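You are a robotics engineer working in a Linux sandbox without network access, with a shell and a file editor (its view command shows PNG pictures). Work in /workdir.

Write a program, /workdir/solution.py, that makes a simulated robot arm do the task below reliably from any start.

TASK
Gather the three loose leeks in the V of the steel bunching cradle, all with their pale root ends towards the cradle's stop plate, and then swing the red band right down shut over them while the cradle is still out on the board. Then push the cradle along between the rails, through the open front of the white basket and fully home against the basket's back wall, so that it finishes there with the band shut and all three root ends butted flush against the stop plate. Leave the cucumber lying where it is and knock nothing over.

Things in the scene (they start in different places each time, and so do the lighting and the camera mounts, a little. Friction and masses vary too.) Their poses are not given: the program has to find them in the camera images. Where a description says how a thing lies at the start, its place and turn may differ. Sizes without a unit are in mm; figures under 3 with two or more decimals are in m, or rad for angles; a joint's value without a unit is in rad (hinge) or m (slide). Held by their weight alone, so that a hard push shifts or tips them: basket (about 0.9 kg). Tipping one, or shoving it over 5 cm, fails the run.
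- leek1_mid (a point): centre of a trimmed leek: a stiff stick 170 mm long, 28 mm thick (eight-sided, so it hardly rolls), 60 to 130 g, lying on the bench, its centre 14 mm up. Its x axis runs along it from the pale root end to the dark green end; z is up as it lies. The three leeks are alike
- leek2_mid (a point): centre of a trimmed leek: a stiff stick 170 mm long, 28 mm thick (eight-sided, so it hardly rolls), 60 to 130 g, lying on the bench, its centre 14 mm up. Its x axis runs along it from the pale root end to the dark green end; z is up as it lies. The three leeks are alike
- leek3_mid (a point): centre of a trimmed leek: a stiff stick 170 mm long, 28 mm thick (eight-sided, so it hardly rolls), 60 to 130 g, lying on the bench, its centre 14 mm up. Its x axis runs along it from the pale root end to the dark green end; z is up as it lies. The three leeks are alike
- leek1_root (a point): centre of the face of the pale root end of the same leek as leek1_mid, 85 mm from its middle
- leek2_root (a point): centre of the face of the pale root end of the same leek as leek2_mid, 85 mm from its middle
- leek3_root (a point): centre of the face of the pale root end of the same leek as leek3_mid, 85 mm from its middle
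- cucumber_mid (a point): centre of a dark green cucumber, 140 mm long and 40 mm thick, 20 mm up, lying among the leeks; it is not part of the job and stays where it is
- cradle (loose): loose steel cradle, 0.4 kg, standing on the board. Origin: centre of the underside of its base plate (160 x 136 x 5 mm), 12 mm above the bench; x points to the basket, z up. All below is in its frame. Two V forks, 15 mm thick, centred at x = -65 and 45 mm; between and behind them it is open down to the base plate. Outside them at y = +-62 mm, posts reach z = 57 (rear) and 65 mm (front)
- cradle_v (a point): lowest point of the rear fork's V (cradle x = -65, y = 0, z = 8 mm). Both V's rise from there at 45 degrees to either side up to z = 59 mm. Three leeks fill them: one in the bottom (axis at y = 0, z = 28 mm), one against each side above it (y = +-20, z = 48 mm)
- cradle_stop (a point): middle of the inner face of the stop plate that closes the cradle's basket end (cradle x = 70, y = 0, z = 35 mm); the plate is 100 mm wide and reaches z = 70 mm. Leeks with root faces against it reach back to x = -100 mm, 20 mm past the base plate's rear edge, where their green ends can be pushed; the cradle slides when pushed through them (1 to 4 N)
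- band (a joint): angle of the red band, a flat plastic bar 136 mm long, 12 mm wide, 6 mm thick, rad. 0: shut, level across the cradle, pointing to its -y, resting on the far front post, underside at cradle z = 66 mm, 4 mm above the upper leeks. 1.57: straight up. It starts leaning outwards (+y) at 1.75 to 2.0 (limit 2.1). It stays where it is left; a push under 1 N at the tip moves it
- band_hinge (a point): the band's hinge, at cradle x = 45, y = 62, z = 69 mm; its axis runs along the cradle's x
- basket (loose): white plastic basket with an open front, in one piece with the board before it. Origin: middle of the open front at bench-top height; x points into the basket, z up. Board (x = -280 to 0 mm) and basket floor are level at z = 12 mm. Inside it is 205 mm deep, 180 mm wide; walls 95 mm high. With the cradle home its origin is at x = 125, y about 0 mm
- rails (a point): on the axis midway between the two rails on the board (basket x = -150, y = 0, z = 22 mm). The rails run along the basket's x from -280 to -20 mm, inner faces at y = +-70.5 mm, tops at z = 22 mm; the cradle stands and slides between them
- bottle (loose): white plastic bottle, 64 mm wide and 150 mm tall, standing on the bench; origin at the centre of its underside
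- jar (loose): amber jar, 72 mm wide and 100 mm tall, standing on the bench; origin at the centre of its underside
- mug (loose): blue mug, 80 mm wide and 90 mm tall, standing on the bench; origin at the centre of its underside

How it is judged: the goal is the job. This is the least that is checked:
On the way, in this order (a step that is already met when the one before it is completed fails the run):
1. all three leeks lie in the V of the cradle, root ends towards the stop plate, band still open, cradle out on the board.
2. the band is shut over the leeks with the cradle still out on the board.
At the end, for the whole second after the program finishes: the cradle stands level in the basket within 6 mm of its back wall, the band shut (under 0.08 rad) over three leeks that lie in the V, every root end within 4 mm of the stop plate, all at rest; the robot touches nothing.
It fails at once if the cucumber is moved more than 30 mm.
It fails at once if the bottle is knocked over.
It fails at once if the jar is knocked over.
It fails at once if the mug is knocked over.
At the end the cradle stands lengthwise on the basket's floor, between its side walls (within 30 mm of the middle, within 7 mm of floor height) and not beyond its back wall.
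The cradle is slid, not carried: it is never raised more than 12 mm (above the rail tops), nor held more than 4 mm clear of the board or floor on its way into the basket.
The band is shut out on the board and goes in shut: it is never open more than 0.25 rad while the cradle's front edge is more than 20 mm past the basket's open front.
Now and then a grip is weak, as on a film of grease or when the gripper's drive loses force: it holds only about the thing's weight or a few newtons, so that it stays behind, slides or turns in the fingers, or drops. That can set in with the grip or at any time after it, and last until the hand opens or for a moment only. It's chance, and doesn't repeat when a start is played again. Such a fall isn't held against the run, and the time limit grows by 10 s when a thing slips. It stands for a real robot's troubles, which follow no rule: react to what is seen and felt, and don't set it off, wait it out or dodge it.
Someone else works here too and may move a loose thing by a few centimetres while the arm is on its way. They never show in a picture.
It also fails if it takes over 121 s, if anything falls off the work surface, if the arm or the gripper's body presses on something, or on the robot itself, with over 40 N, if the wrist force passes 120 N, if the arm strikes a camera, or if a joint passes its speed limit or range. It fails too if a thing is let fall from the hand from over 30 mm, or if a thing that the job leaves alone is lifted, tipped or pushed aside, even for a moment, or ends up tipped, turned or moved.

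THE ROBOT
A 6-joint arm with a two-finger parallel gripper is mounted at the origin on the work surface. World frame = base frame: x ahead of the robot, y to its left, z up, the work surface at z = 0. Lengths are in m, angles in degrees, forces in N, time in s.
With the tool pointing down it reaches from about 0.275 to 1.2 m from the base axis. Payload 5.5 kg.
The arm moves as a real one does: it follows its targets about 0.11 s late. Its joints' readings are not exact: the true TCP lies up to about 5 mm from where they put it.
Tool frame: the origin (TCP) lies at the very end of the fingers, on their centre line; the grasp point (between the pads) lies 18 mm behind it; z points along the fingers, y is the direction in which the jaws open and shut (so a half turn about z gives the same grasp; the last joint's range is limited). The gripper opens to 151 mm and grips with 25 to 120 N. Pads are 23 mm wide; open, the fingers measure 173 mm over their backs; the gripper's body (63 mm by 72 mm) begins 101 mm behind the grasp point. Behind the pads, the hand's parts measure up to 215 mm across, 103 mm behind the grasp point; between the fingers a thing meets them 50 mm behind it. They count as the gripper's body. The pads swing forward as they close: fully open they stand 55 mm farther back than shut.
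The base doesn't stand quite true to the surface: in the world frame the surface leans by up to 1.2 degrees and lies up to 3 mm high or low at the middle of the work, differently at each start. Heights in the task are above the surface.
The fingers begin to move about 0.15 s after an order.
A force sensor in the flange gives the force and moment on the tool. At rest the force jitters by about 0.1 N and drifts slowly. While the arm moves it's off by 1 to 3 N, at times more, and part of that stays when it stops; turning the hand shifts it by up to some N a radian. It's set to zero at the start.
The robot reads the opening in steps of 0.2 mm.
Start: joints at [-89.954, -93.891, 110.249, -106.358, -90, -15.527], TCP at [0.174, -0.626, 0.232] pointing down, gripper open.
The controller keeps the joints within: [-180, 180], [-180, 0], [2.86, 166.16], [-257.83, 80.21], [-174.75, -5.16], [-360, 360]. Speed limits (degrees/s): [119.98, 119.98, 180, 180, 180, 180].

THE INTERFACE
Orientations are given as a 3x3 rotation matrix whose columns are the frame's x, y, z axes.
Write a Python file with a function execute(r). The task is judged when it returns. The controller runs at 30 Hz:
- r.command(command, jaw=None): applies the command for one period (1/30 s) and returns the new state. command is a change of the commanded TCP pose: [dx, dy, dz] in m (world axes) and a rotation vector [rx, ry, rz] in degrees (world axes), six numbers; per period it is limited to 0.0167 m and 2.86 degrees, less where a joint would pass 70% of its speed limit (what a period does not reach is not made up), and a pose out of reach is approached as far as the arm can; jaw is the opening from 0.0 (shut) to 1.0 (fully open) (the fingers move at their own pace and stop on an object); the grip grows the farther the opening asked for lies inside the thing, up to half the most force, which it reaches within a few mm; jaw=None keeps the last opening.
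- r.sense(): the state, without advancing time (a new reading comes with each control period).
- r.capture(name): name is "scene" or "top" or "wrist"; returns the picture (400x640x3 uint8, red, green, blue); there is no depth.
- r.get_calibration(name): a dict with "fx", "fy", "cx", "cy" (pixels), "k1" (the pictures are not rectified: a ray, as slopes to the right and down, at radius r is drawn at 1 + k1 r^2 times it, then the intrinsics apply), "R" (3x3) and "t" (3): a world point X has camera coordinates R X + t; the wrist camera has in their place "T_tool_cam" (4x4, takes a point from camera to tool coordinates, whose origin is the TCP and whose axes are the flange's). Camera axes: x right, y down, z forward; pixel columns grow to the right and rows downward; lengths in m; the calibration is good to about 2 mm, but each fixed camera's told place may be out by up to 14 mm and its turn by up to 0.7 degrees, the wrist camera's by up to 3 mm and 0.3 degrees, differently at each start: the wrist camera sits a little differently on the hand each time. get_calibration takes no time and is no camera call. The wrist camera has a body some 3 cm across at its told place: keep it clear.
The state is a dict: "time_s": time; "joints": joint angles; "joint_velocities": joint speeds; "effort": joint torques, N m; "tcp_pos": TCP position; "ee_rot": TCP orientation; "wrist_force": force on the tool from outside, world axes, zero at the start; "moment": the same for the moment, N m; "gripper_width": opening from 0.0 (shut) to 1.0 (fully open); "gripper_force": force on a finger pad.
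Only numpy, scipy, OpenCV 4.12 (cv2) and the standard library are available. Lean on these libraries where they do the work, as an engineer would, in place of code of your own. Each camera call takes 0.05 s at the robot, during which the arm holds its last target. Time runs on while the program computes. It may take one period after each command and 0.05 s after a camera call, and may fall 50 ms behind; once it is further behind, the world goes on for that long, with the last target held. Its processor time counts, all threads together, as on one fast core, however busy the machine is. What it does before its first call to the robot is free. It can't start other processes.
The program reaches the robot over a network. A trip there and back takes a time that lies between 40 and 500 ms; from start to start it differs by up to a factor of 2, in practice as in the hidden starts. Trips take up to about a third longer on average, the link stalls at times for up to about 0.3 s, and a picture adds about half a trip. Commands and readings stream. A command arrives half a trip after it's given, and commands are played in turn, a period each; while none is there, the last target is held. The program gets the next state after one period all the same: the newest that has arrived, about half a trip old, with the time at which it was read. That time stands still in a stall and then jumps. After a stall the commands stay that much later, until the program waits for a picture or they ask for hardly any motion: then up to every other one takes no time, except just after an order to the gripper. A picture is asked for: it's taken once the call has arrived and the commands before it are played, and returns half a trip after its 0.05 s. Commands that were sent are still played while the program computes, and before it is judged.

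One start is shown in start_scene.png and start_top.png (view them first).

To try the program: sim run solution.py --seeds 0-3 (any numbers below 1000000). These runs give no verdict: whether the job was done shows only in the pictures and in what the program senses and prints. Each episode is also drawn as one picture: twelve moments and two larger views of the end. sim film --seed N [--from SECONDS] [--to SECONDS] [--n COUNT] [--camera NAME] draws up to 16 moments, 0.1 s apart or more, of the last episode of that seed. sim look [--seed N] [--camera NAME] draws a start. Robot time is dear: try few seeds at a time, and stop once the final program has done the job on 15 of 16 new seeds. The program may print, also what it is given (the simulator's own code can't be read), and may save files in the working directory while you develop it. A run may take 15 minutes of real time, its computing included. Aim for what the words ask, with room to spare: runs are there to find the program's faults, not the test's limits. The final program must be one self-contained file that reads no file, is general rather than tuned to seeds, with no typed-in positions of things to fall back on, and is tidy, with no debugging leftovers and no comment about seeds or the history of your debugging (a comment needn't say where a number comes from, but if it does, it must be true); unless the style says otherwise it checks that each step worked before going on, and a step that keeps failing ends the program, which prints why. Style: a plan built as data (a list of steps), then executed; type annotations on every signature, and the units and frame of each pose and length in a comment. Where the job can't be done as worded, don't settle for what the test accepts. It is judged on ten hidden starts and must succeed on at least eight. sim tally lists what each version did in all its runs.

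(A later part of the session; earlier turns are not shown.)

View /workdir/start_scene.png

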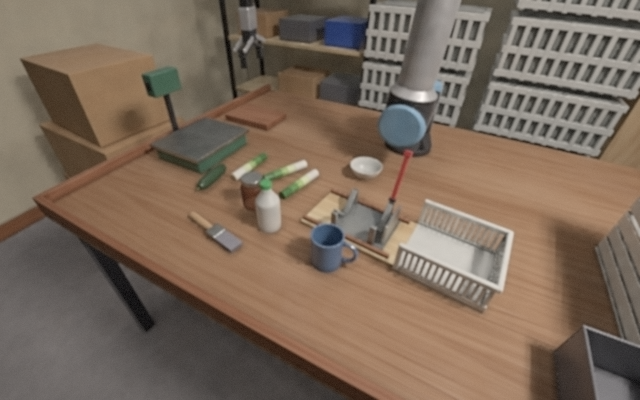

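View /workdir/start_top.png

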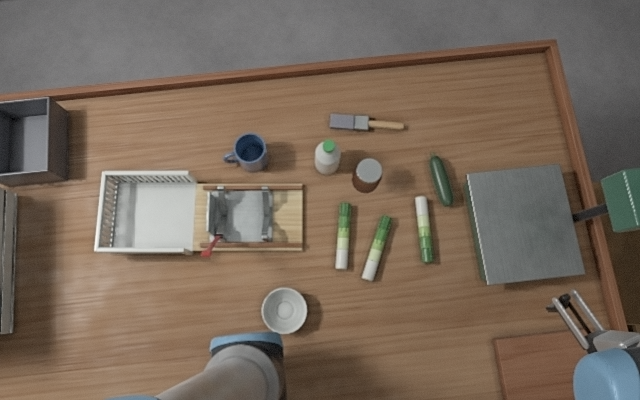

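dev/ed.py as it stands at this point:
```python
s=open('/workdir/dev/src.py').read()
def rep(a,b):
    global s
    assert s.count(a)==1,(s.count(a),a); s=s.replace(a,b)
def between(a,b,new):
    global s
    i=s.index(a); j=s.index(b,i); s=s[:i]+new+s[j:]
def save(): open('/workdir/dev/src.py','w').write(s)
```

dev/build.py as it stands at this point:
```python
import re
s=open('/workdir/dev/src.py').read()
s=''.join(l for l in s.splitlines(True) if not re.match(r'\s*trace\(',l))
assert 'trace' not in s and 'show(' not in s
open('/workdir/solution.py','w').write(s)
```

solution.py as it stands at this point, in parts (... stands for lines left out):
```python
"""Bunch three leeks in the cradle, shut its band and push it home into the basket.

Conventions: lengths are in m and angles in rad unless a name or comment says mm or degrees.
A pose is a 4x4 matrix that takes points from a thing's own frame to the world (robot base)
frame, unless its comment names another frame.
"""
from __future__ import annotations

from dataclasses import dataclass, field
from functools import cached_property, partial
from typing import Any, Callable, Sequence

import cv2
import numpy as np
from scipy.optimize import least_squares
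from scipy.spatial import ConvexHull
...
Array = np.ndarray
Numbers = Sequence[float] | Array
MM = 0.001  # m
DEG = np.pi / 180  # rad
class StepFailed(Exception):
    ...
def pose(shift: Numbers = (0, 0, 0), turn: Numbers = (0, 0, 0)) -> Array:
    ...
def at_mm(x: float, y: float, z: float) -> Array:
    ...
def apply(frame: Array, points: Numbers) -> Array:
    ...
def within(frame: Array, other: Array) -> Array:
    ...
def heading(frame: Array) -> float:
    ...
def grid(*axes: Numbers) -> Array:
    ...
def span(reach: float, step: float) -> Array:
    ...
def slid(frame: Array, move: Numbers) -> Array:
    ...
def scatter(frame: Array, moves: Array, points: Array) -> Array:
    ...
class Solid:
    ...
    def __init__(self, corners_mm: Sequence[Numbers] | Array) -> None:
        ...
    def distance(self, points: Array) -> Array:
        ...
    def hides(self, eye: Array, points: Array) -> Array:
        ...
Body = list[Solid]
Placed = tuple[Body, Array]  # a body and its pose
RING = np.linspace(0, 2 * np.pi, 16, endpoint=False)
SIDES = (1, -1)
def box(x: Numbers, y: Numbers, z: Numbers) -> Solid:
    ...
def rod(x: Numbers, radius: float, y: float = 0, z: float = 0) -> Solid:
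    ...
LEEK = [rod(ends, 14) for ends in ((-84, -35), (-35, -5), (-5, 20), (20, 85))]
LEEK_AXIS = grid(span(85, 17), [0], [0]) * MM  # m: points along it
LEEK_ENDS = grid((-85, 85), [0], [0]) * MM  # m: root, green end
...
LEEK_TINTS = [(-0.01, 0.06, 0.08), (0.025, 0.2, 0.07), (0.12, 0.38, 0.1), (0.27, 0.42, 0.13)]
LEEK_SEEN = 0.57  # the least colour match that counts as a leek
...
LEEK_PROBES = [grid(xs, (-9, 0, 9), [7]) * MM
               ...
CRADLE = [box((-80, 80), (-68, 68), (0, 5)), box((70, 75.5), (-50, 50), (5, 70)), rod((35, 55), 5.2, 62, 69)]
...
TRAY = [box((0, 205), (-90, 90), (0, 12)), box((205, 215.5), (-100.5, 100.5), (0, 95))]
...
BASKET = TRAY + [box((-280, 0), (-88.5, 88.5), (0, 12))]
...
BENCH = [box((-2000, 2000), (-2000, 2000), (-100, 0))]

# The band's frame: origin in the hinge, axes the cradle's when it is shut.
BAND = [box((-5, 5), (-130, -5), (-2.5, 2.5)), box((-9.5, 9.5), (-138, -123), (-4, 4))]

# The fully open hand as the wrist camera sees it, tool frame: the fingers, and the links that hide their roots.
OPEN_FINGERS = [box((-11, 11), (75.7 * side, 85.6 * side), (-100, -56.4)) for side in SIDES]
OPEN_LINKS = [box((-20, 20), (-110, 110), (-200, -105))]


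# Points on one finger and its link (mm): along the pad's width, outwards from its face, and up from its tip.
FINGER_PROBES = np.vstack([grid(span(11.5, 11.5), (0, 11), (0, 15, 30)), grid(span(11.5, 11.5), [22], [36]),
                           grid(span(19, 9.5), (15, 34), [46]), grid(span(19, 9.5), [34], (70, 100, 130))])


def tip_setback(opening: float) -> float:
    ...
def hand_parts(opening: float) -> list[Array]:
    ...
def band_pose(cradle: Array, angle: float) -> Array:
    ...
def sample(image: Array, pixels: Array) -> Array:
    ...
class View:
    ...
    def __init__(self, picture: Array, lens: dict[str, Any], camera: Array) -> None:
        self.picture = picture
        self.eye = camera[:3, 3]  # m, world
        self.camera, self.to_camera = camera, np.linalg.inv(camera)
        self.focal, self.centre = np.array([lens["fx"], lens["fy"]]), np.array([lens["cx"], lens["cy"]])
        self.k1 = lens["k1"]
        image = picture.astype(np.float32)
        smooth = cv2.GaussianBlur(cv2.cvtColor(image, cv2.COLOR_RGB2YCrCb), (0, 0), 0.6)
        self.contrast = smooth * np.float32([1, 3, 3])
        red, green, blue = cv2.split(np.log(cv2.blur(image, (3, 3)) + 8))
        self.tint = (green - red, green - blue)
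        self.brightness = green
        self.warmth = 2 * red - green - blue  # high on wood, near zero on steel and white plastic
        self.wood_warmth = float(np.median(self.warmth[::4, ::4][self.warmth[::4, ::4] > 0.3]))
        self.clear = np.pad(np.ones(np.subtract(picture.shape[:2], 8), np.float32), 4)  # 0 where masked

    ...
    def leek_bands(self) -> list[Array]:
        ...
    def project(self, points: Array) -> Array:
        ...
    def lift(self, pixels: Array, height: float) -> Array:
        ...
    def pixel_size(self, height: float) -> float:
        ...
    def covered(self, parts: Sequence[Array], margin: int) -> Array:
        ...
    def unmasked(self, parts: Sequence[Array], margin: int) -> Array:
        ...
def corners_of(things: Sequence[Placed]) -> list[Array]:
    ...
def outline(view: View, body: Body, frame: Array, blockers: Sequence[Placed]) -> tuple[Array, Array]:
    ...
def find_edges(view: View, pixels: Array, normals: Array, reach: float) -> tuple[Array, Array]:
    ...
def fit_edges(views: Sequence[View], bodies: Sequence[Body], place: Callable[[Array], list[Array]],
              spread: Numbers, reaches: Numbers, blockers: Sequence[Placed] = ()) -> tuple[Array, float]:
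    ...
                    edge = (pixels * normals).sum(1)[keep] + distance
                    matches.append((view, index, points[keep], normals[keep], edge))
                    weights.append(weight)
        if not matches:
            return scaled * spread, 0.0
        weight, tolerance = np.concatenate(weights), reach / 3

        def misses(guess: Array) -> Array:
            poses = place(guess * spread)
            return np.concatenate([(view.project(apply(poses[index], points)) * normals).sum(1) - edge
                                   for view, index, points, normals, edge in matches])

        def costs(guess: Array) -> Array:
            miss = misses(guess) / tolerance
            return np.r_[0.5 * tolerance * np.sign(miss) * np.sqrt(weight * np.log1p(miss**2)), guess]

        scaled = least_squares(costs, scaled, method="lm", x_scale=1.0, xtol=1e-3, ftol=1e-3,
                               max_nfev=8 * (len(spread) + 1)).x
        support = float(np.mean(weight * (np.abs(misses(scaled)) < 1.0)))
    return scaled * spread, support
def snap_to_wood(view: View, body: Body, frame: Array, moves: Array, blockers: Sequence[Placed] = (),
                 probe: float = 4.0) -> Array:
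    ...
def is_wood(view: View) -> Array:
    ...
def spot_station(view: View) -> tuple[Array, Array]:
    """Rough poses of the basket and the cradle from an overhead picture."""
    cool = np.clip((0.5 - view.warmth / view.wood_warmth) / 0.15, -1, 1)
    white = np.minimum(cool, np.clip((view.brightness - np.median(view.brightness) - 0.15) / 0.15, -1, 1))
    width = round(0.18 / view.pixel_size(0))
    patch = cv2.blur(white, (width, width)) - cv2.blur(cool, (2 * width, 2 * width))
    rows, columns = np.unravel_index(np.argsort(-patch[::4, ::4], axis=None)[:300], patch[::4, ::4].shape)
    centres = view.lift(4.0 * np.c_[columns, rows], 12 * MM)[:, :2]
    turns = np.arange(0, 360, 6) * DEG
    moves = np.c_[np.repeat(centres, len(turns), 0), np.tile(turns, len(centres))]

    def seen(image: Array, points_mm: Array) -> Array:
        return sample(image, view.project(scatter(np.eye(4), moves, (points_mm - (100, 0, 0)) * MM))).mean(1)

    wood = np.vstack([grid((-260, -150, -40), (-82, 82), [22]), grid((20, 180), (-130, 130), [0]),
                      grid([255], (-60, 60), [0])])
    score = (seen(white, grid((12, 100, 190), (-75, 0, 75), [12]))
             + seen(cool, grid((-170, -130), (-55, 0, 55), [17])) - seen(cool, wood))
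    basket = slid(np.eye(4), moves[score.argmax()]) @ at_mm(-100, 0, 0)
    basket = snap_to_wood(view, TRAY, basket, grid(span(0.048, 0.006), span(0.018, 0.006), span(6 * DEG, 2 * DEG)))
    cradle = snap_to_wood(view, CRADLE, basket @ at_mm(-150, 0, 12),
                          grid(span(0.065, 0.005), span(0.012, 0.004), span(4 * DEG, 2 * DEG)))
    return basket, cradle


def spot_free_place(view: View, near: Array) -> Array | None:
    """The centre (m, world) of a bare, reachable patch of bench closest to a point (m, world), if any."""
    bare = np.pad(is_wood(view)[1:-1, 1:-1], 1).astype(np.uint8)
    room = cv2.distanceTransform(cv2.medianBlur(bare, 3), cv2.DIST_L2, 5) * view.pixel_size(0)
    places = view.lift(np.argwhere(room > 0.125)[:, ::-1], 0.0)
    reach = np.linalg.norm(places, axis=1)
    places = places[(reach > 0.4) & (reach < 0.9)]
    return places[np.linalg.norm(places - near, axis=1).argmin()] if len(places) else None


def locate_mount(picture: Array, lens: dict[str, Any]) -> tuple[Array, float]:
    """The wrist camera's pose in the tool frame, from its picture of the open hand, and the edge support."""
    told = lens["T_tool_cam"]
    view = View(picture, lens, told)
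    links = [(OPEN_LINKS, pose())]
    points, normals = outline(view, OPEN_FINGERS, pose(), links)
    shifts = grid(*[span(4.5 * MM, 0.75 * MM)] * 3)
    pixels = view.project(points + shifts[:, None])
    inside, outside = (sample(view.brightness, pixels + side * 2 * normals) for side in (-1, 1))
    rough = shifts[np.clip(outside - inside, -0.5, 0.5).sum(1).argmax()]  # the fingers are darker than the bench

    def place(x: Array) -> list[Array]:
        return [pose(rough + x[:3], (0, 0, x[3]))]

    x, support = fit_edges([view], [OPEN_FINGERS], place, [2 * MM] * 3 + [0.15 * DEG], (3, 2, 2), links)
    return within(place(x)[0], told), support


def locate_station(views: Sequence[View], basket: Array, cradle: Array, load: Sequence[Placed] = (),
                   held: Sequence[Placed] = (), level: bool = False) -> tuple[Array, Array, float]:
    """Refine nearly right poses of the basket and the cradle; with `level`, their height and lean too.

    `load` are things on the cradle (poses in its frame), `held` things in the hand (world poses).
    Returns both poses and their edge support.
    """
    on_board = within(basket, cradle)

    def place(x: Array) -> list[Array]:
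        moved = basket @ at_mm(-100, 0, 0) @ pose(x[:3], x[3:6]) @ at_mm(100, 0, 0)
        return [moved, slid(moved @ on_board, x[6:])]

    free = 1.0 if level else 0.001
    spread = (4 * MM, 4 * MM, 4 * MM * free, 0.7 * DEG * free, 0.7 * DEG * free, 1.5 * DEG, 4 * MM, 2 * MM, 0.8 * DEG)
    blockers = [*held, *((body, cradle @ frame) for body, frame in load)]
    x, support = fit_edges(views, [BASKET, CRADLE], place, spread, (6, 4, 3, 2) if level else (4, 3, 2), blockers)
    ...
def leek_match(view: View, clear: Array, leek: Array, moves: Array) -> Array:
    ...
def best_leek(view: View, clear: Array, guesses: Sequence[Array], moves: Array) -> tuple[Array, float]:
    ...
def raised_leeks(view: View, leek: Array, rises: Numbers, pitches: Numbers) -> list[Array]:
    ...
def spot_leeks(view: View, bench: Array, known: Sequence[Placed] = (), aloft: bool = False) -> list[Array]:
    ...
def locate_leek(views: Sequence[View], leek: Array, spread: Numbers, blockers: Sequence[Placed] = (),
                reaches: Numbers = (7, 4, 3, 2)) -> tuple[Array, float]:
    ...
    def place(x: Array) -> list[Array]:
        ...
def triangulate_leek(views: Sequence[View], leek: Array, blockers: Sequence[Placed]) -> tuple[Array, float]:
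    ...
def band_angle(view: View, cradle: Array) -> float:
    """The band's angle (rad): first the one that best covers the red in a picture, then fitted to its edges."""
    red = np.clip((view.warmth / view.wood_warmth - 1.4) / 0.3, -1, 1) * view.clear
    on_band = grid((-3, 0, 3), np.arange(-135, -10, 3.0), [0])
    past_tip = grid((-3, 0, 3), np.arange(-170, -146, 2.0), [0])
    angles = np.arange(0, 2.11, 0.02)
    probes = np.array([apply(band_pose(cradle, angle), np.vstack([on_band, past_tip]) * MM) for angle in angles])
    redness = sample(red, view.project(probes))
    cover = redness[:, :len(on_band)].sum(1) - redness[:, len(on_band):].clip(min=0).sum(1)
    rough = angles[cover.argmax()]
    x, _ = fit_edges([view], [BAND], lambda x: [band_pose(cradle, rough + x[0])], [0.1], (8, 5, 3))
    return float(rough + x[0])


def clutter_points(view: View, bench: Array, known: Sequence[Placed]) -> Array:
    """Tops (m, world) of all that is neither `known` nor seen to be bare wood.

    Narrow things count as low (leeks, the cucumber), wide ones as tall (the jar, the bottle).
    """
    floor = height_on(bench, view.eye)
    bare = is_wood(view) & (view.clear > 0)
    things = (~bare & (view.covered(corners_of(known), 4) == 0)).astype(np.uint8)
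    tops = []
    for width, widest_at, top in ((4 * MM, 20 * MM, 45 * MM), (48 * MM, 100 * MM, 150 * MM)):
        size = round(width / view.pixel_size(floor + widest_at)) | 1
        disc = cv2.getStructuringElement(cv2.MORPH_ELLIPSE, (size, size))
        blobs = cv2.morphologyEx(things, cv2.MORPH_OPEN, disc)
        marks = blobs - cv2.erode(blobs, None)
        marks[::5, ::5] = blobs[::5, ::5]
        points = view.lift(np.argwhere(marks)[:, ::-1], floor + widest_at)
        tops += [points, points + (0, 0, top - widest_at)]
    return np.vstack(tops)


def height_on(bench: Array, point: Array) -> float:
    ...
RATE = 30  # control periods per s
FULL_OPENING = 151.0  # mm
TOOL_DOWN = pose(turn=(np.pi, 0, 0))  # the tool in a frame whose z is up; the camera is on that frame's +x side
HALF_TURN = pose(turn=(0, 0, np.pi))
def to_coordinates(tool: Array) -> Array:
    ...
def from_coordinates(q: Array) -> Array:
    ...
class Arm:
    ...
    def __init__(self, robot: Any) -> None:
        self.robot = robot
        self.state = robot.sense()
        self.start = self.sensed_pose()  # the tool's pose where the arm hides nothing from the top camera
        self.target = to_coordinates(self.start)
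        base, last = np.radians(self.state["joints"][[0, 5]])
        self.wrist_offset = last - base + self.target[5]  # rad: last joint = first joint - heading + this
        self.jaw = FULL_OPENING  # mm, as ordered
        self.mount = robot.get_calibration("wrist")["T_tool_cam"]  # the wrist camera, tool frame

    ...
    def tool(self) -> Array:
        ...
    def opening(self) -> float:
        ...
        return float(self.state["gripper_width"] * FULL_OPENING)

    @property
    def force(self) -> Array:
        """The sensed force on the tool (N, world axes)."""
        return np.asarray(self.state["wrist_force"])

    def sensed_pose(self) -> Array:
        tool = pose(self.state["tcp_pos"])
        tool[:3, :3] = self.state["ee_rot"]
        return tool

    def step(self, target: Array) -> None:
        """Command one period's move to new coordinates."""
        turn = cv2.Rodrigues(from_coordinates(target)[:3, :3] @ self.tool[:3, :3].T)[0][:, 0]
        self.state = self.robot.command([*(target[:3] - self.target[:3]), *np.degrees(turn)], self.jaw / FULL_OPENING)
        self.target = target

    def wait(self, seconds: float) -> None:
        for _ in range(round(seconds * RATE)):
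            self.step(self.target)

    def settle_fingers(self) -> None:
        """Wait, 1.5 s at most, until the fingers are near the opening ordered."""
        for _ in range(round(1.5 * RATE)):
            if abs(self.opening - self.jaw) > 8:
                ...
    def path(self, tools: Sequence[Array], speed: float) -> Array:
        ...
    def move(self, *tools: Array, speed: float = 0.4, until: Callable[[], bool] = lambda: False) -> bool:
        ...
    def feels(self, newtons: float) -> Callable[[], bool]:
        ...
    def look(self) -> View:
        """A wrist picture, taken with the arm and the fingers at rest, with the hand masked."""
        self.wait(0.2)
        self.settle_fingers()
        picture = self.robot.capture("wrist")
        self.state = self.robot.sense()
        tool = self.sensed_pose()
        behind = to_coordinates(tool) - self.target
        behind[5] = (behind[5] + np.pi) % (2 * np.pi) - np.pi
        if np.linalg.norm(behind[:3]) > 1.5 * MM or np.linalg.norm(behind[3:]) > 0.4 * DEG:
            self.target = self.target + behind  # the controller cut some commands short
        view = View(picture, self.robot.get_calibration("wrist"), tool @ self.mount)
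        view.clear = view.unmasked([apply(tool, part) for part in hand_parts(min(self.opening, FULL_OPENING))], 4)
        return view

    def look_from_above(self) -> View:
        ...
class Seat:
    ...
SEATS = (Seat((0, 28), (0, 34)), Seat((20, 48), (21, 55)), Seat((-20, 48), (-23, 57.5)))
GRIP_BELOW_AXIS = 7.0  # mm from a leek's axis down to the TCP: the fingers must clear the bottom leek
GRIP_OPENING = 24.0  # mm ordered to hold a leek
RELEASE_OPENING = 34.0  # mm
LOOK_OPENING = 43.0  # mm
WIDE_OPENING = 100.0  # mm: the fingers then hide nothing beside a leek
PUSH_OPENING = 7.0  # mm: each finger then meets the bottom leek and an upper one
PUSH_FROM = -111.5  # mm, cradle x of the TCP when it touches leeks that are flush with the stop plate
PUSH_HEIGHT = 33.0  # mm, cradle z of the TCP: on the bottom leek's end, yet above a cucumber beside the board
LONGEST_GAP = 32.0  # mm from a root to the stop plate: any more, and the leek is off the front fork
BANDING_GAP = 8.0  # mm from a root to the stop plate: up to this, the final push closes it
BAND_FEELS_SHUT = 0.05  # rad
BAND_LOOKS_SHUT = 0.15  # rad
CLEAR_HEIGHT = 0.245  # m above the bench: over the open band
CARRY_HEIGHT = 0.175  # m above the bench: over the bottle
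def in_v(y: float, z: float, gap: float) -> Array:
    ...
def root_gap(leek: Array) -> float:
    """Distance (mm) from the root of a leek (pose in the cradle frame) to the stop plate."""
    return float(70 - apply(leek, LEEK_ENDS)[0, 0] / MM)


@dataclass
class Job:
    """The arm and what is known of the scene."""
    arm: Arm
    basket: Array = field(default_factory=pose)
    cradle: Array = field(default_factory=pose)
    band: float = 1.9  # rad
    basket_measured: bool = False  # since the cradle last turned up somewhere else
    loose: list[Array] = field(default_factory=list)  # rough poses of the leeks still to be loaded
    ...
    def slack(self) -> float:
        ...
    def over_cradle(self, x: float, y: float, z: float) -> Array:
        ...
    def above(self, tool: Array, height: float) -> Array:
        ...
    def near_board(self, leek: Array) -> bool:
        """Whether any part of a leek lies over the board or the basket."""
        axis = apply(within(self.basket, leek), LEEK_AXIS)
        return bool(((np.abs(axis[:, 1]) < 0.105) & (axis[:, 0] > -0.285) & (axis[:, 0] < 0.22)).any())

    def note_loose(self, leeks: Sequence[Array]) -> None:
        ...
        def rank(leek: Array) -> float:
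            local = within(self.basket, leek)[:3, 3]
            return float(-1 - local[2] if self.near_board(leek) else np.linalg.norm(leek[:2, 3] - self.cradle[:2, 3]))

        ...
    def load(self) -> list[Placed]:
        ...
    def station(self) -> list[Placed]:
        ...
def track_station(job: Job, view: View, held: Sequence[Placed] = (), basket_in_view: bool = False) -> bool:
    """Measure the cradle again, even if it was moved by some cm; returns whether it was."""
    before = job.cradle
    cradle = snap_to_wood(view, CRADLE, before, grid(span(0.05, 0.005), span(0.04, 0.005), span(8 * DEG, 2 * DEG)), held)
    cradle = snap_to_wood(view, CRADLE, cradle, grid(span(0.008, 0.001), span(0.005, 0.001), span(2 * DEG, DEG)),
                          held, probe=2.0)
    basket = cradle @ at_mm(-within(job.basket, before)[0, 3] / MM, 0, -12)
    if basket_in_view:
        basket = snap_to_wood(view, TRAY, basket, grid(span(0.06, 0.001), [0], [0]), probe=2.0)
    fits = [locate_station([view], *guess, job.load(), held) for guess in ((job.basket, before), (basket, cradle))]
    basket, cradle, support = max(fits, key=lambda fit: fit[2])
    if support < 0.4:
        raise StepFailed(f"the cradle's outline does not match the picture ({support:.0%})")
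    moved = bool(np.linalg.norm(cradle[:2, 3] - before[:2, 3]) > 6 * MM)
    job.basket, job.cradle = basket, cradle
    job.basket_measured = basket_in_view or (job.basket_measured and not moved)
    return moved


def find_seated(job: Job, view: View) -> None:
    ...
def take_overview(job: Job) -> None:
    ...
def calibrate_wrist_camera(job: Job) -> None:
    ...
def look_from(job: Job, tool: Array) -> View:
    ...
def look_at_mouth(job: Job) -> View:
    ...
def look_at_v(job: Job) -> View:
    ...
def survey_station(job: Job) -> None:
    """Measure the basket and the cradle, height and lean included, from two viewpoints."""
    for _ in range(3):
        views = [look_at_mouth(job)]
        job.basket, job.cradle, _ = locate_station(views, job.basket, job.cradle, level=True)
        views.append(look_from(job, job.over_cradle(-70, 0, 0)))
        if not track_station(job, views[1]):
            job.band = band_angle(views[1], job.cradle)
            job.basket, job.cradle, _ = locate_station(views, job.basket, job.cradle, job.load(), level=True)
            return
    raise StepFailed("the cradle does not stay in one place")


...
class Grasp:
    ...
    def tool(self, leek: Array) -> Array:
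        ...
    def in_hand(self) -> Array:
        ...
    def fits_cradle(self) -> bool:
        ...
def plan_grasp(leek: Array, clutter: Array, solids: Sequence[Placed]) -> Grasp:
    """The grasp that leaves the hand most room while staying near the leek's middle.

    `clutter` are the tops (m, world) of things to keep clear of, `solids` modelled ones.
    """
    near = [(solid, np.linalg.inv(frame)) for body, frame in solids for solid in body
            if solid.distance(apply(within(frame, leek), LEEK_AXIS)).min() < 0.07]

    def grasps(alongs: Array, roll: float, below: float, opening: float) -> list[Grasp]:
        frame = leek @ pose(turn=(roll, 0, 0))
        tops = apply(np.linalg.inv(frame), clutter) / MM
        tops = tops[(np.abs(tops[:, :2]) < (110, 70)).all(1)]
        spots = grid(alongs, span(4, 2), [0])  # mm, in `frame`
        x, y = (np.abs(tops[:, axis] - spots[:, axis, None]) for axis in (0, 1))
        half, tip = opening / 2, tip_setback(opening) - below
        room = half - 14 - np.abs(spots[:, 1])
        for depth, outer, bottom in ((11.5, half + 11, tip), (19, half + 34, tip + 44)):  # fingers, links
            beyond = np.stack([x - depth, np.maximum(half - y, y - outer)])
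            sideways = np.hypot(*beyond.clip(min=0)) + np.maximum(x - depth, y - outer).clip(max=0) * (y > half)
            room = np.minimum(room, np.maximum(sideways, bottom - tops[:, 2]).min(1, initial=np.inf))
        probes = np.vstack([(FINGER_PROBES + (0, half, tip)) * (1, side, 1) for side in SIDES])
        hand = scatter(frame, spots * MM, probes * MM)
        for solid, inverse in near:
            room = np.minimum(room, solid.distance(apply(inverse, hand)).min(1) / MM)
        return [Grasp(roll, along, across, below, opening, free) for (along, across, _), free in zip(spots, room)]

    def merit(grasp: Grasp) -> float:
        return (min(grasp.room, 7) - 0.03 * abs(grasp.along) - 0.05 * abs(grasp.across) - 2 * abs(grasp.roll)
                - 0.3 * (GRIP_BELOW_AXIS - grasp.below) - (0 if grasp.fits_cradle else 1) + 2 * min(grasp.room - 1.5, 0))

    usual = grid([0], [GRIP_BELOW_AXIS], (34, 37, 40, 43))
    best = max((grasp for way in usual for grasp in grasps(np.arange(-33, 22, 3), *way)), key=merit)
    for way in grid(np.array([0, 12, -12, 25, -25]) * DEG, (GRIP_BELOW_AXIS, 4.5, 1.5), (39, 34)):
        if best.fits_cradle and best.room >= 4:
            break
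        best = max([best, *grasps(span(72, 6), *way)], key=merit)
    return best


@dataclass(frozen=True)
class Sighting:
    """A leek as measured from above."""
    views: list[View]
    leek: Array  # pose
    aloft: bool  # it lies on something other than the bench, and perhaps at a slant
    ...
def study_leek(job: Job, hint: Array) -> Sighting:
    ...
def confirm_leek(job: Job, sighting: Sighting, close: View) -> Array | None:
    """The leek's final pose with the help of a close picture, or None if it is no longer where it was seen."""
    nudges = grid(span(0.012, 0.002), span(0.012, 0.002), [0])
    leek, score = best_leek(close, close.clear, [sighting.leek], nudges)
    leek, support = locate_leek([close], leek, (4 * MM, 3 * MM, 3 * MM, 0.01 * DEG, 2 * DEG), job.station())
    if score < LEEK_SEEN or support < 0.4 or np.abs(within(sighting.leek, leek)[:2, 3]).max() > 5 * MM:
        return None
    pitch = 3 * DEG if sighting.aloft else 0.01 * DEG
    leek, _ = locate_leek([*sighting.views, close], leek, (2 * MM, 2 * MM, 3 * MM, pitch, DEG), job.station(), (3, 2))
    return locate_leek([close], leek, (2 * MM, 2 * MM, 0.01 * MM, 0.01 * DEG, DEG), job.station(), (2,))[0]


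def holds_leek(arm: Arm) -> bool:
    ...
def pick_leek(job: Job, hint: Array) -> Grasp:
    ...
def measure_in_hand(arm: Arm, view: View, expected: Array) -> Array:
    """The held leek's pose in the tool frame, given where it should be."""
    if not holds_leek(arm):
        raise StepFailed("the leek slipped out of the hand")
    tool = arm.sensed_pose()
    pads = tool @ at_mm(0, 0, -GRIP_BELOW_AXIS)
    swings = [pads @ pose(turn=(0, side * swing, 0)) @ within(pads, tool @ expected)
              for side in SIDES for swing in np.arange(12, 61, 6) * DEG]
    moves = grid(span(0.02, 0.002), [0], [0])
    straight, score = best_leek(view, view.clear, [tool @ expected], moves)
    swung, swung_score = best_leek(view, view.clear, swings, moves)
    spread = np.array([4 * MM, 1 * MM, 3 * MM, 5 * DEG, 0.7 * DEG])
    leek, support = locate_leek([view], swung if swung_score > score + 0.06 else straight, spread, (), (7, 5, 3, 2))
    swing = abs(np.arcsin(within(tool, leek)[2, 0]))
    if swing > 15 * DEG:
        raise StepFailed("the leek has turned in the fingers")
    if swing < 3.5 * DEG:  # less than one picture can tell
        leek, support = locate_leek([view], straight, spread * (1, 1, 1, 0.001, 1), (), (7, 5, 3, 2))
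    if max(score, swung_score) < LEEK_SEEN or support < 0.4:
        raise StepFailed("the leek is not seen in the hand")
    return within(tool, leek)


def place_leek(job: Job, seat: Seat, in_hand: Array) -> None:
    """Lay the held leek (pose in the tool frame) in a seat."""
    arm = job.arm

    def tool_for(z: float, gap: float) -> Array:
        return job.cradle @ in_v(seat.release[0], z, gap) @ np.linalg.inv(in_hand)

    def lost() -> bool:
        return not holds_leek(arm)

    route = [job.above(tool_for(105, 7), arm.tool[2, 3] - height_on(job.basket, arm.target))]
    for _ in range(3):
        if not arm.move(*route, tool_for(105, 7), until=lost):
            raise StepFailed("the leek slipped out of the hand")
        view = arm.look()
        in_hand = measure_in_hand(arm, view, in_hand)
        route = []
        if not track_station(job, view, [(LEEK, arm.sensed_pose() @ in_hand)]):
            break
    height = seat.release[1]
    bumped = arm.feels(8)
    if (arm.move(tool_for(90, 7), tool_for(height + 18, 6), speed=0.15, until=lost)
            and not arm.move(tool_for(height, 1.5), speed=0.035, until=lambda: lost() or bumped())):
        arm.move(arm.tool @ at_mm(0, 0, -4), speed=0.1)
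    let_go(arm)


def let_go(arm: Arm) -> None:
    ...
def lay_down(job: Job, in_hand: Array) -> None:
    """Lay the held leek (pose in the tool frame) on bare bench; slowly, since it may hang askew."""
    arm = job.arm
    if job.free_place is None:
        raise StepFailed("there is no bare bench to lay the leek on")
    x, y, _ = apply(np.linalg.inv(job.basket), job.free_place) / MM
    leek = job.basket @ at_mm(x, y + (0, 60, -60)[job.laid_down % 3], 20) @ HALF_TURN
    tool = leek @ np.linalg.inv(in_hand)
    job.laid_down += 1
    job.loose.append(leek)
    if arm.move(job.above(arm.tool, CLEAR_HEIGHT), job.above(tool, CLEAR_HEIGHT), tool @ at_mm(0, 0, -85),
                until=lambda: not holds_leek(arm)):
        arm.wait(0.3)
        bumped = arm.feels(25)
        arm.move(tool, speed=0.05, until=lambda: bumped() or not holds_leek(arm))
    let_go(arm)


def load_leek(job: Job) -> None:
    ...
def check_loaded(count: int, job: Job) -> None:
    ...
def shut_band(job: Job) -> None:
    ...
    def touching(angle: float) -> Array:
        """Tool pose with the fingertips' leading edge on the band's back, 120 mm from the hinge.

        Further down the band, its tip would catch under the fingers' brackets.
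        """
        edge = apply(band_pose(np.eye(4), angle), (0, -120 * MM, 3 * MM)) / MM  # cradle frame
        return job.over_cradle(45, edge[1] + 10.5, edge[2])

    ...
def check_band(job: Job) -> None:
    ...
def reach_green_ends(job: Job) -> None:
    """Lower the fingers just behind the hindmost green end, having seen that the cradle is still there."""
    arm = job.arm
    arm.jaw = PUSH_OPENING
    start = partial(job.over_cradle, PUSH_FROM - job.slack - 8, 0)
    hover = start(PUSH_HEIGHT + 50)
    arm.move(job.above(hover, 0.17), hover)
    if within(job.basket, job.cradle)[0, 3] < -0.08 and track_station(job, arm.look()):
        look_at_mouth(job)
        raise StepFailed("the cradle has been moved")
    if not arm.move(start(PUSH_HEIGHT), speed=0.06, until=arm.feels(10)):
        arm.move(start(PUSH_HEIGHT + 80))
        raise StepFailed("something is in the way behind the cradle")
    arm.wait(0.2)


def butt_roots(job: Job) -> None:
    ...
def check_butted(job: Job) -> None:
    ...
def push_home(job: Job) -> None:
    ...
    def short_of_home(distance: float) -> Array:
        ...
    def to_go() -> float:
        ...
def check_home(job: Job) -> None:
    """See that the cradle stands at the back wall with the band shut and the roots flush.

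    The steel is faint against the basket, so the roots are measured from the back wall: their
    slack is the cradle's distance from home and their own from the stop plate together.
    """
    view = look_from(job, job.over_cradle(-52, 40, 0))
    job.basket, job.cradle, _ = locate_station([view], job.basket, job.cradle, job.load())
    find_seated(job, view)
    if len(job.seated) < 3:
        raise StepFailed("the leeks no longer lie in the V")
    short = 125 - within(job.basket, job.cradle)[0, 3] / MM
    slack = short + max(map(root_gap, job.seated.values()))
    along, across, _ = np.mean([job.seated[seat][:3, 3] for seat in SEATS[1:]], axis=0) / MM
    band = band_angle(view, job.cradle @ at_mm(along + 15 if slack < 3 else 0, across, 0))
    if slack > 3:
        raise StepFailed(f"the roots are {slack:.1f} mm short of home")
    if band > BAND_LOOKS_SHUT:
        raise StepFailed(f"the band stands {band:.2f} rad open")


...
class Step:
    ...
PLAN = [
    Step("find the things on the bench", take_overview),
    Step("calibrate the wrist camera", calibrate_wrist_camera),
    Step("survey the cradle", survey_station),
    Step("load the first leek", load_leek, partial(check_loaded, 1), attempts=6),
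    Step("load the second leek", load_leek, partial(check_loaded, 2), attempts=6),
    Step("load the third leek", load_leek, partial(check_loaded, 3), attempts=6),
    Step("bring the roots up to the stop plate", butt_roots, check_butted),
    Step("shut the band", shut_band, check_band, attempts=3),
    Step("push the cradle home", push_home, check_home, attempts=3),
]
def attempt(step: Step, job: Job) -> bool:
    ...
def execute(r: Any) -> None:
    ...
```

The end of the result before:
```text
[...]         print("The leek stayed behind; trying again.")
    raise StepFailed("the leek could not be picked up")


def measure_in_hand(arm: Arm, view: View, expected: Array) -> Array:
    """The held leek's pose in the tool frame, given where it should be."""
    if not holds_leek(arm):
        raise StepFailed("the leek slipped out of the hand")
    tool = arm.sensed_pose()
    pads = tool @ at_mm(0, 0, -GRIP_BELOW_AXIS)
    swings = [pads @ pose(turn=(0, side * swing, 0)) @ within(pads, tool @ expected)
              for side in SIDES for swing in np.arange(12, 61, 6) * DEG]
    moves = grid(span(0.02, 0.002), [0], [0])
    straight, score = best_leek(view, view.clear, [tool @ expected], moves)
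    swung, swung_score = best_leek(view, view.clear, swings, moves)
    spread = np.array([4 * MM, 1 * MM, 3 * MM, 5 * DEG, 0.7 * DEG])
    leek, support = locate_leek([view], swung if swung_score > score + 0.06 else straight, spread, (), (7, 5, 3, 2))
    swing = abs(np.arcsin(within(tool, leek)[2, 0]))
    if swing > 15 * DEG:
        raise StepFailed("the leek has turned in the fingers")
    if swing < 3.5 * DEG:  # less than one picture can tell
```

```bash
cd /workdir/dev && python3 - <<'E'
from ed import *
between('Conventions:','"""\nfrom __future__','''The things are found by fitting models of them to the camera pictures; PLAN, at the end, lists
the steps, each with the check that must pass before the next begins.

Units: lengths are in m and angles in rad unless a name or comment says mm or degrees; speeds are
in m/s and forces in N.
Frames: a pose is a 4x4 matrix (m) that takes points from a thing's own frame to the world (robot
base) frame, unless its comment names another frame. `pose @ at_mm(x, y, z)` is that pose moved by
so many mm along its own axes; the tool's z points down, so a negative z raises the hand.
''')
rep('''    cradle = snap_to_wood(view, CRADLE, before, grid(span(0.05, 0.005), span(0.04, 0.005), span(8 * DEG, 2 * DEG)), held)
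    cradle = snap_to_wood(view, CRADLE, cradle, grid(span(0.008, 0.001), span(0.005, 0.001), span(2 * DEG, DEG)),
                          held, probe=2.0)
''','''    coarse = grid(span(0.05, 0.005), span(0.04, 0.005), span(8 * DEG, 2 * DEG))  # m, m, rad; cradle frame
    fine = grid(span(0.008, 0.001), span(0.005, 0.001), span(2 * DEG, DEG))  # m, m, rad; cradle frame
    cradle = snap_to_wood(view, CRADLE, snap_to_wood(view, CRADLE, before, coarse, held), fine, held, probe=2.0)
''')
rep('''    """Measure the cradle again, even if it was moved by some cm; returns whether it was."""''','''    """Measure the cradle again, even if it was moved by some cm; returns whether it was.

    `held` are things in the hand (world poses).
    """''')
rep('''        return (min(grasp.room, 7) - 0.03 * abs(grasp.along) - 0.05 * abs(grasp.across) - 2 * abs(grasp.roll)
                - 0.3 * (GRIP_BELOW_AXIS - grasp.below) - (0 if grasp.fits_cradle else 1) + 2 * min(grasp.room - 1.5, 0))
''','''        """The room (mm) a grasp leaves, less penalties for being tight or unusual."""
        unusual = (0.03 * abs(grasp.along) + 0.05 * abs(grasp.across) + 2 * abs(grasp.roll)
                   + 0.3 * (GRIP_BELOW_AXIS - grasp.below) + (0 if grasp.fits_cradle else 1))
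        return min(grasp.room, 7) - 2 * max(1.5 - grasp.room, 0) - unusual
''')
rep('''opening: float) -> list[Grasp]:
''','''opening: float) -> list[Grasp]:
        """Grasps at several places along and across the leek; units and frame as in `Grasp`."""
''')
rep("        tops = apply(np.linalg.inv(frame), clutter) / MM\n","        tops = apply(np.linalg.inv(frame), clutter) / MM  # mm, in `frame`\n")
rep("(34, 37, 40, 43))\n","(34, 37, 40, 43))  # roll (rad), below (mm), opening (mm)\n")
rep('''    def tool_for(z: float, gap: float) -> Array:
''','''    def tool_for(z: float, gap: float) -> Array:
        """Tool pose that holds the leek over the seat at a height and a root gap (mm, cradle frame)."""
''')
rep("    height = seat.release[1]\n","    height = seat.release[1]  # mm, cradle z\n")
rep('''    def seen(image: Array, points_mm: Array) -> Array:
''','''    def seen(image: Array, points_mm: Array) -> Array:
        """An image's mean at some points (mm, basket frame) for each tried place of the basket."""
''')
rep('''    def place(x: Array) -> list[Array]:
        return [pose(rough''','''    def place(x: Array) -> list[Array]:
        """The fingers' apparent pose (tool frame) for a shift (m) and a turn about z (rad)."""
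        return [pose(rough''')
rep('''    def place(x: Array) -> list[Array]:
        moved =''','''    def place(x: Array) -> list[Array]:
        """Both poses for a shift (m) and turn (rad) of the basket and a `slid` move of the cradle."""
        moved =''')
rep('''    def place(x: Array) -> list[Array]:
        return [leek @''','''    def place(x: Array) -> list[Array]:
        """The leek's pose for corrections ordered like `spread`."""
        return [leek @''')
rep('''        def misses(guess: Array) -> Array:
''','''        def misses(guess: Array) -> Array:
            """Distances (pixels) from the outline points to their edges."""
''')
rep('''        def costs(guess: Array) -> Array:
''','''        def costs(guess: Array) -> Array:
            """Robust residuals of the misses, and the corrections as a prior."""
''')
rep('''    def sensed_pose(self) -> Array:
''','''    def sensed_pose(self) -> Array:
        """The tool pose by the joints' readings."""
''')
rep('''    def wait(self, seconds: float) -> None:
''','''    def wait(self, seconds: float) -> None:
        """Hold the target."""
''')
rep('''        self.camera, self.to_camera = camera, np.linalg.inv(camera)
''','''        self.camera, self.to_camera = camera, np.linalg.inv(camera)  # the camera's pose, and its inverse
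''')
rep('''    basket: Array = field(default_factory=pose)
    cradle: Array = field(default_factory=pose)
    band: float = 1.9  # rad
''','''    basket: Array = field(default_factory=pose)  # world pose, found by the first step
    cradle: Array = field(default_factory=pose)  # world pose, found by the first step
    band: float = 0.0  # rad, measured by the survey
''')
rep("# rough poses of the leeks still to be loaded","# rough world poses of the leeks still to be loaded")
rep("    leek: Array  # pose\n","    leek: Array  # world pose\n")
rep("        axis = apply(within(self.basket, leek), LEEK_AXIS)\n","        axis = apply(within(self.basket, leek), LEEK_AXIS)  # m, basket frame\n")
rep("            local = within(self.basket, leek)[:3, 3]\n","            local = within(self.basket, leek)[:3, 3]  # m, basket frame\n")
rep("        self.target = to_coordinates(self.start)\n","        self.target = to_coordinates(self.start)  # the commanded tool pose, world\n")
rep("        behind = to_coordinates(tool) - self.target\n","        behind = to_coordinates(tool) - self.target  # m and rad, world\n")
rep("    x, y, _ = apply(np.linalg.inv(job.basket), job.free_place) / MM\n","    x, y, _ = apply(np.linalg.inv(job.basket), job.free_place) / MM  # mm, basket frame\n")
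rep("/ MM  # cradle frame","/ MM  # mm, cradle frame")
rep("    short = 125 - within(job.basket, job.cradle)[0, 3] / MM\n    slack = short + max(map(root_gap, job.seated.values()))\n",
    "    short = 125 - within(job.basket, job.cradle)[0, 3] / MM  # mm along the basket's x\n    slack = short + max(map(root_gap, job.seated.values()))  # mm\n")
rep("SEATS[1:]], axis=0) / MM\n","SEATS[1:]], axis=0) / MM  # mm, cradle frame\n")
rep('''    if band > BAND_LOOKS_SHUT:
        raise StepFailed(f"the band stands {band:.2f} rad open")
''','''    if band > BAND_LOOKS_SHUT:
        raise StepFailed(f"the band stands {band:.2f} rad open")
    print(f"The roots are {slack:.1f} mm from home; the band was felt to stop at {job.band:.2f} rad.")
''')
rep("    start = partial(job.over_cradle, PUSH_FROM - job.slack - 8, 0)\n","    start = partial(job.over_cradle, PUSH_FROM - job.slack - 8, 0)  # the tool pose for a cradle z (mm)\n")
rep("    if within(job.basket, job.cradle)[0, 3] < -0.08 and track_station(job, arm.look()):","    on_board = within(job.basket, job.cradle)[0, 3] < -0.08  # m, basket x: in the basket its outline is too faint\n    if on_board and track_station(job, arm.look()):")
rep("    moves = grid(span(0.02, 0.002), [0], [0])\n","    moves = grid(span(0.02, 0.002), [0], [0])  # m along the leek\n")
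rep("    nudges = grid(span(0.012, 0.002), span(0.012, 0.002), [0])\n","    nudges = grid(span(0.012, 0.002), span(0.012, 0.002), [0])  # m, leek frame\n")
rep('''    floor = height_on(bench, view.eye)
''','''    floor = height_on(bench, view.eye)  # m, world z
''')
rep('''    on_band = grid((-3, 0, 3), np.arange(-135, -10, 3.0), [0])
    past_tip = grid((-3, 0, 3), np.arange(-170, -146, 2.0), [0])
''','''    on_band = grid((-3, 0, 3), np.arange(-135, -10, 3.0), [0])  # mm, band frame
    past_tip = grid((-3, 0, 3), np.arange(-170, -146, 2.0), [0])  # mm, band frame
''')
rep("                      grid([255], (-60, 60), [0])])\n","                      grid([255], (-60, 60), [0])])  # mm, basket frame\n")
rep("    places = view.lift(np.argwhere(room > 0.125)[:, ::-1], 0.0)\n","    places = view.lift(np.argwhere(room > 0.125)[:, ::-1], 0.0)  # m, world\n")
rep("    shifts = grid(*[span(4.5 * MM, 0.75 * MM)] * 3)\n","    shifts = grid(*[span(4.5 * MM, 0.75 * MM)] * 3)  # m, tool frame\n")
rep("OPEN_LINKS = [box((-20, 20), (-110, 110), (-200, -105))]\n\n\n","OPEN_LINKS = [box((-20, 20), (-110, 110), (-200, -105))]\n\n")
# the first survey picture is taken before the band is known
rep('''        views = [look_at_mouth(job)]
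''','''        views = [look_at_mouth(job)]
''')
rep("    band: float = 0.0  # rad, measured by the survey\n","    band: float = 1.9  # rad: within the range it starts in, until the survey measures it\n")
save()
E
python3 build.py;  awk 'length>120{print FILENAME": "FNR": "length}' ../solution.py; sed -n '/^def place_leek/,$p' ../solution.py
```

```text
def place_leek(job: Job, seat: Seat, in_hand: Array) -> None:
    """Lay the held leek (pose in the tool frame) in a seat."""
    arm = job.arm

    def tool_for(z: float, gap: float) -> Array:
        """Tool pose that holds the leek over the seat at a height and a root gap (mm, cradle frame)."""
        return job.cradle @ in_v(seat.release[0], z, gap) @ np.linalg.inv(in_hand)

    def lost() -> bool:
        return not holds_leek(arm)

    route = [job.above(tool_for(105, 7), arm.tool[2, 3] - height_on(job.basket, arm.target))]
    for _ in range(3):
        if not arm.move(*route, tool_for(105, 7), until=lost):
            raise StepFailed("the leek slipped out of the hand")
        view = arm.look()
        in_hand = measure_in_hand(arm, view, in_hand)
        route = []
        if not track_station(job, view, [(LEEK, arm.sensed_pose() @ in_hand)]):
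            break
    height = seat.release[1]  # mm, cradle z
    bumped = arm.feels(8)
    if (arm.move(tool_for(90, 7), tool_for(height + 18, 6), speed=0.15, until=lost)
            and not arm.move(tool_for(height, 1.5), speed=0.035, until=lambda: lost() or bumped())):
        arm.move(arm.tool @ at_mm(0, 0, -4), speed=0.1)
    let_go(arm)


def let_go(arm: Arm) -> None:
    """Open the fingers a little and draw them off the leek."""
    arm.wait(0.1)
    arm.jaw = RELEASE_OPENING
    arm.wait(0.4)
    arm.move(arm.tool @ at_mm(0, 0, -25), speed=0.12)


def lay_down(job: Job, in_hand: Array) -> None:
    """Lay the held leek (pose in the tool frame) on bare bench; slowly, since it may hang askew."""
    arm = job.arm
    if job.free_place is None:
        raise StepFailed("there is no bare bench to lay the leek on")
    x, y, _ = apply(np.linalg.inv(job.basket), job.free_place) / MM  # mm, basket frame
    leek = job.basket @ at_mm(x, y + (0, 60, -60)[job.laid_down % 3], 20) @ HALF_TURN
    tool = leek @ np.linalg.inv(in_hand)
    job.laid_down += 1
    job.loose.append(leek)
    if arm.move(job.above(arm.tool, CLEAR_HEIGHT), job.above(tool, CLEAR_HEIGHT), tool @ at_mm(0, 0, -85),
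                until=lambda: not holds_leek(arm)):
        arm.wait(0.3)
        bumped = arm.feels(25)
        arm.move(tool, speed=0.05, until=lambda: bumped() or not holds_leek(arm))
    let_go(arm)


def load_leek(job: Job) -> None:
    """Move the next loose leek into the next free seat, or else to where it can be gripped better."""
    if holds_leek(job.arm):
        raise StepFailed("the hand is not free")
    if not job.loose:
        raise StepFailed("no loose leek is in sight")
    hint = job.loose.pop(0)
    unaccounted = len(job.seated) + len(job.loose) < 2
    v_in_doubt = any(map(job.near_board, job.loose)) or (unaccounted and job.near_board(hint))
    grasp = pick_leek(job, hint)
    try:
        if v_in_doubt or not grasp.fits_cradle:
            raise StepFailed("the leek has to be laid down first")
        place_leek(job, next(seat for seat in SEATS if seat not in job.seated), grasp.in_hand)
    except StepFailed:
        if holds_leek(job.arm):
            lay_down(job, grasp.in_hand)
        raise


def check_loaded(count: int, job: Job) -> None:
    """See that `count` leeks lie in the V, and note where the others are."""
    view = look_at_v(job)
    track_station(job, view)
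    if not job.basket_measured:
        look_at_mouth(job)
        view = look_at_v(job)
        track_station(job, view)
    job.band = band_angle(view, job.cradle)
    find_seated(job, view)
    if len(job.seated) + len(job.loose) != 3 or any(map(job.near_board, job.loose)):
        carried = job.station()[2:]
        strays = [locate_leek([view], leek, (5 * MM, 4 * MM, 12 * MM, 5 * DEG, 3 * DEG), carried)[0]
                  for leek in spot_leeks(view, job.basket, carried, aloft=True) if job.near_board(leek)]
        known = job.station()[1:] + [(LEEK, leek) for leek in strays]
        job.note_loose(strays + spot_leeks(job.arm.look_from_above(), job.basket, known))
        if not job.loose and len(job.seated) < 3:  # the arm may be hiding one
            job.arm.move(job.above(job.arm.start, CLEAR_HEIGHT))
            job.note_loose(spot_leeks(job.arm.look_from_above(), job.basket, known))
        del job.loose[3 - len(job.seated):]
    if len(job.seated) < count:
        raise StepFailed(f"{len(job.seated)} leeks lie in the V, not {count}")


# ---------------------------------------------------------------- steps: the band and the push


def shut_band(job: Job) -> None:
    """Sweep the band over with the shut fingertips, and press it down until it is felt to stop."""
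    arm = job.arm
    arm.jaw = 0.0

    def touching(angle: float) -> Array:
        """Tool pose with the fingertips' leading edge on the band's back, 120 mm from the hinge.

        Further down the band, its tip would catch under the fingers' brackets.
        """
        edge = apply(band_pose(np.eye(4), angle), (0, -120 * MM, 3 * MM)) / MM  # mm, cradle frame
        return job.over_cradle(45, edge[1] + 10.5, edge[2])

    start = touching(min(job.band + 0.1, 2.1)) @ at_mm(0, -20, 0)
    arm.move(job.above(start, CLEAR_HEIGHT), start, speed=0.3)
    arm.wait(0.3)
    arc = [touching(angle) for angle in np.linspace(min(job.band + 0.1, 2.1), 0.14, 16)]
    if not arm.move(*arc, speed=0.12, until=arm.feels(12)):
        arm.move(arm.tool @ at_mm(0, -10, -30))
        raise StepFailed("the band jams")
    if arm.move(touching(0.035), speed=0.012, until=arm.feels(5)):
        arm.wait(0.3)
        arm.move(touching(-0.035), speed=0.003, until=arm.feels(2))
    job.band = float((within(job.cradle, arm.sensed_pose())[2, 3] / MM - 72) / 120)
    arm.move(arm.tool @ at_mm(0, 0, -30), speed=0.15)


def check_band(job: Job) -> None:
    """See that the band stays down, and measure the basket's mouth for the push.

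    From above, small angles hardly show: those are judged by where the band was felt to stop.
    """
    felt = job.band
    view = look_at_mouth(job)
    seen = band_angle(view, job.cradle)
    job.band = seen if seen > BAND_LOOKS_SHUT else felt
    if job.band > BAND_FEELS_SHUT:
        raise StepFailed(f"the band stands {job.band:.2f} rad open")


def reach_green_ends(job: Job) -> None:
    """Lower the fingers just behind the hindmost green end, having seen that the cradle is still there."""
    arm = job.arm
    arm.jaw = PUSH_OPENING
    start = partial(job.over_cradle, PUSH_FROM - job.slack - 8, 0)  # the tool pose for a cradle z (mm)
    hover = start(PUSH_HEIGHT + 50)
    arm.move(job.above(hover, 0.17), hover)
    on_board = within(job.basket, job.cradle)[0, 3] < -0.08  # m, basket x: in the basket its outline is too faint
    if on_board and track_station(job, arm.look()):
        look_at_mouth(job)
        raise StepFailed("the cradle has been moved")
    if not arm.move(start(PUSH_HEIGHT), speed=0.06, until=arm.feels(10)):
        arm.move(start(PUSH_HEIGHT + 80))
        raise StepFailed("something is in the way behind the cradle")
    arm.wait(0.2)


def butt_roots(job: Job) -> None:
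    """Slide up to the stop plate any leek that came to lie too far back for the band to hold it."""
    arm = job.arm
    if job.slack > BANDING_GAP:
        reach_green_ends(job)
        arm.move(job.over_cradle(PUSH_FROM - 1, 0, PUSH_HEIGHT), speed=0.025, until=arm.feels(15))
        arm.move(arm.tool @ at_mm(-12, 0, 0), speed=0.05)
        check_loaded(3, job)


def check_butted(job: Job) -> None:
    """See that the last picture of the V shows three leeks that reach well under the band."""
    if len(job.seated) < 3:
        raise StepFailed("the leeks no longer lie in the V")
    if job.slack > BANDING_GAP:
        raise StepFailed(f"a root lies {job.slack:.0f} mm from the stop plate")


def push_home(job: Job) -> None:
    """Push on the three green ends at once until the cradle is felt to meet the back wall."""
    arm = job.arm
    reach_green_ends(job)

    def short_of_home(distance: float) -> Array:
        """Tool pose that leaves the cradle `distance` (mm) from home; it sinks a little so as never to lift."""
        return job.basket @ at_mm(125 + PUSH_FROM - distance, 0, 12 + PUSH_HEIGHT - 1) @ TOOL_DOWN

    def to_go() -> float:
        """How far (mm) the sensed tool pose leaves the cradle from home."""
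        return float(-within(short_of_home(0), arm.sensed_pose())[0, 3] / MM)

    jammed = arm.feels(15)
    if (arm.move(job.over_cradle(PUSH_FROM + 3, 0, PUSH_HEIGHT), speed=0.025, until=jammed)
            and arm.move(short_of_home(min(job.slack + 10, to_go())), speed=0.07, until=jammed)
            and arm.move(short_of_home(min(4, to_go())), speed=0.012, until=jammed)):
        at_wall = arm.feels(2)
        arm.move(short_of_home(-5), speed=0.004, until=lambda: jammed() or (at_wall() and to_go() < 0))
    job.cradle = job.basket @ at_mm(125 - max(to_go(), 0), 0, 12)
    job.seated = {seat: in_v(*seat.rest, 0) for seat in SEATS}
    overshoot = pose(job.basket[:3, 0] * max(-to_go(), 0) * MM)
    job.basket, job.cradle = overshoot @ job.basket, overshoot @ job.cradle
    arm.move(arm.tool @ at_mm(-12, 0, 0), speed=0.05)


def check_home(job: Job) -> None:
    """See that the cradle stands at the back wall with the band shut and the roots flush.

    The steel is faint against the basket, so the roots are measured from the back wall: their
    slack is the cradle's distance from home and their own from the stop plate together.
    """
    view = look_from(job, job.over_cradle(-52, 40, 0))
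    job.basket, job.cradle, _ = locate_station([view], job.basket, job.cradle, job.load())
    find_seated(job, view)
    if len(job.seated) < 3:
        raise StepFailed("the leeks no longer lie in the V")
    short = 125 - within(job.basket, job.cradle)[0, 3] / MM  # mm along the basket's x
    slack = short + max(map(root_gap, job.seated.values()))  # mm
    along, across, _ = np.mean([job.seated[seat][:3, 3] for seat in SEATS[1:]], axis=0) / MM  # mm, cradle frame
    band = band_angle(view, job.cradle @ at_mm(along + 15 if slack < 3 else 0, across, 0))
    if slack > 3:
        raise StepFailed(f"the roots are {slack:.1f} mm short of home")
    if band > BAND_LOOKS_SHUT:
        raise StepFailed(f"the band stands {band:.2f} rad open")
    print(f"The roots are {slack:.1f} mm from home; the band was felt to stop at {job.band:.2f} rad.")


# ---------------------------------------------------------------- the plan


@dataclass(frozen=True)
class Step:
    """One step of the plan: an action, a check of its outcome, and how often it may be tried."""
    name: str
    act: Callable[[Job], None]
    check: Callable[[Job], None] | None = None  # None: the action checks itself
    attempts: int = 2


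PLAN = [
    Step("find the things on the bench", take_overview),
    Step("calibrate the wrist camera", calibrate_wrist_camera),
    Step("survey the cradle", survey_station),
    Step("load the first leek", load_leek, partial(check_loaded, 1), attempts=6),
    Step("load the second leek", load_leek, partial(check_loaded, 2), attempts=6),
    Step("load the third leek", load_leek, partial(check_loaded, 3), attempts=6),
    Step("bring the roots up to the stop plate", butt_roots, check_butted),
    Step("shut the band", shut_band, check_band, attempts=3),
    Step("push the cradle home", push_home, check_home, attempts=3),
]


def attempt(step: Step, job: Job) -> bool:
    """Try a step once. Its check has the last word, and brings what is known of the scene up to date."""
    worked = False
    for action in filter(None, (step.act, step.check)):
        try:
            action(job)
            worked = True
        except StepFailed as trouble:
            print(f"{step.name}: {trouble}")
            worked = False
    return worked


def execute(r: Any) -> None:
    """Carry out the plan; a step that keeps failing ends it."""
    job = Job(Arm(r))
    for step in PLAN:
        if not any(attempt(step, job) for _ in range(step.attempts)):
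            print(f"Stopped: could not {step.name} in {step.attempts} attempts.")
            return
        print(f"{job.arm.state['time_s']:5.1f} s  done: {step.name}")
```

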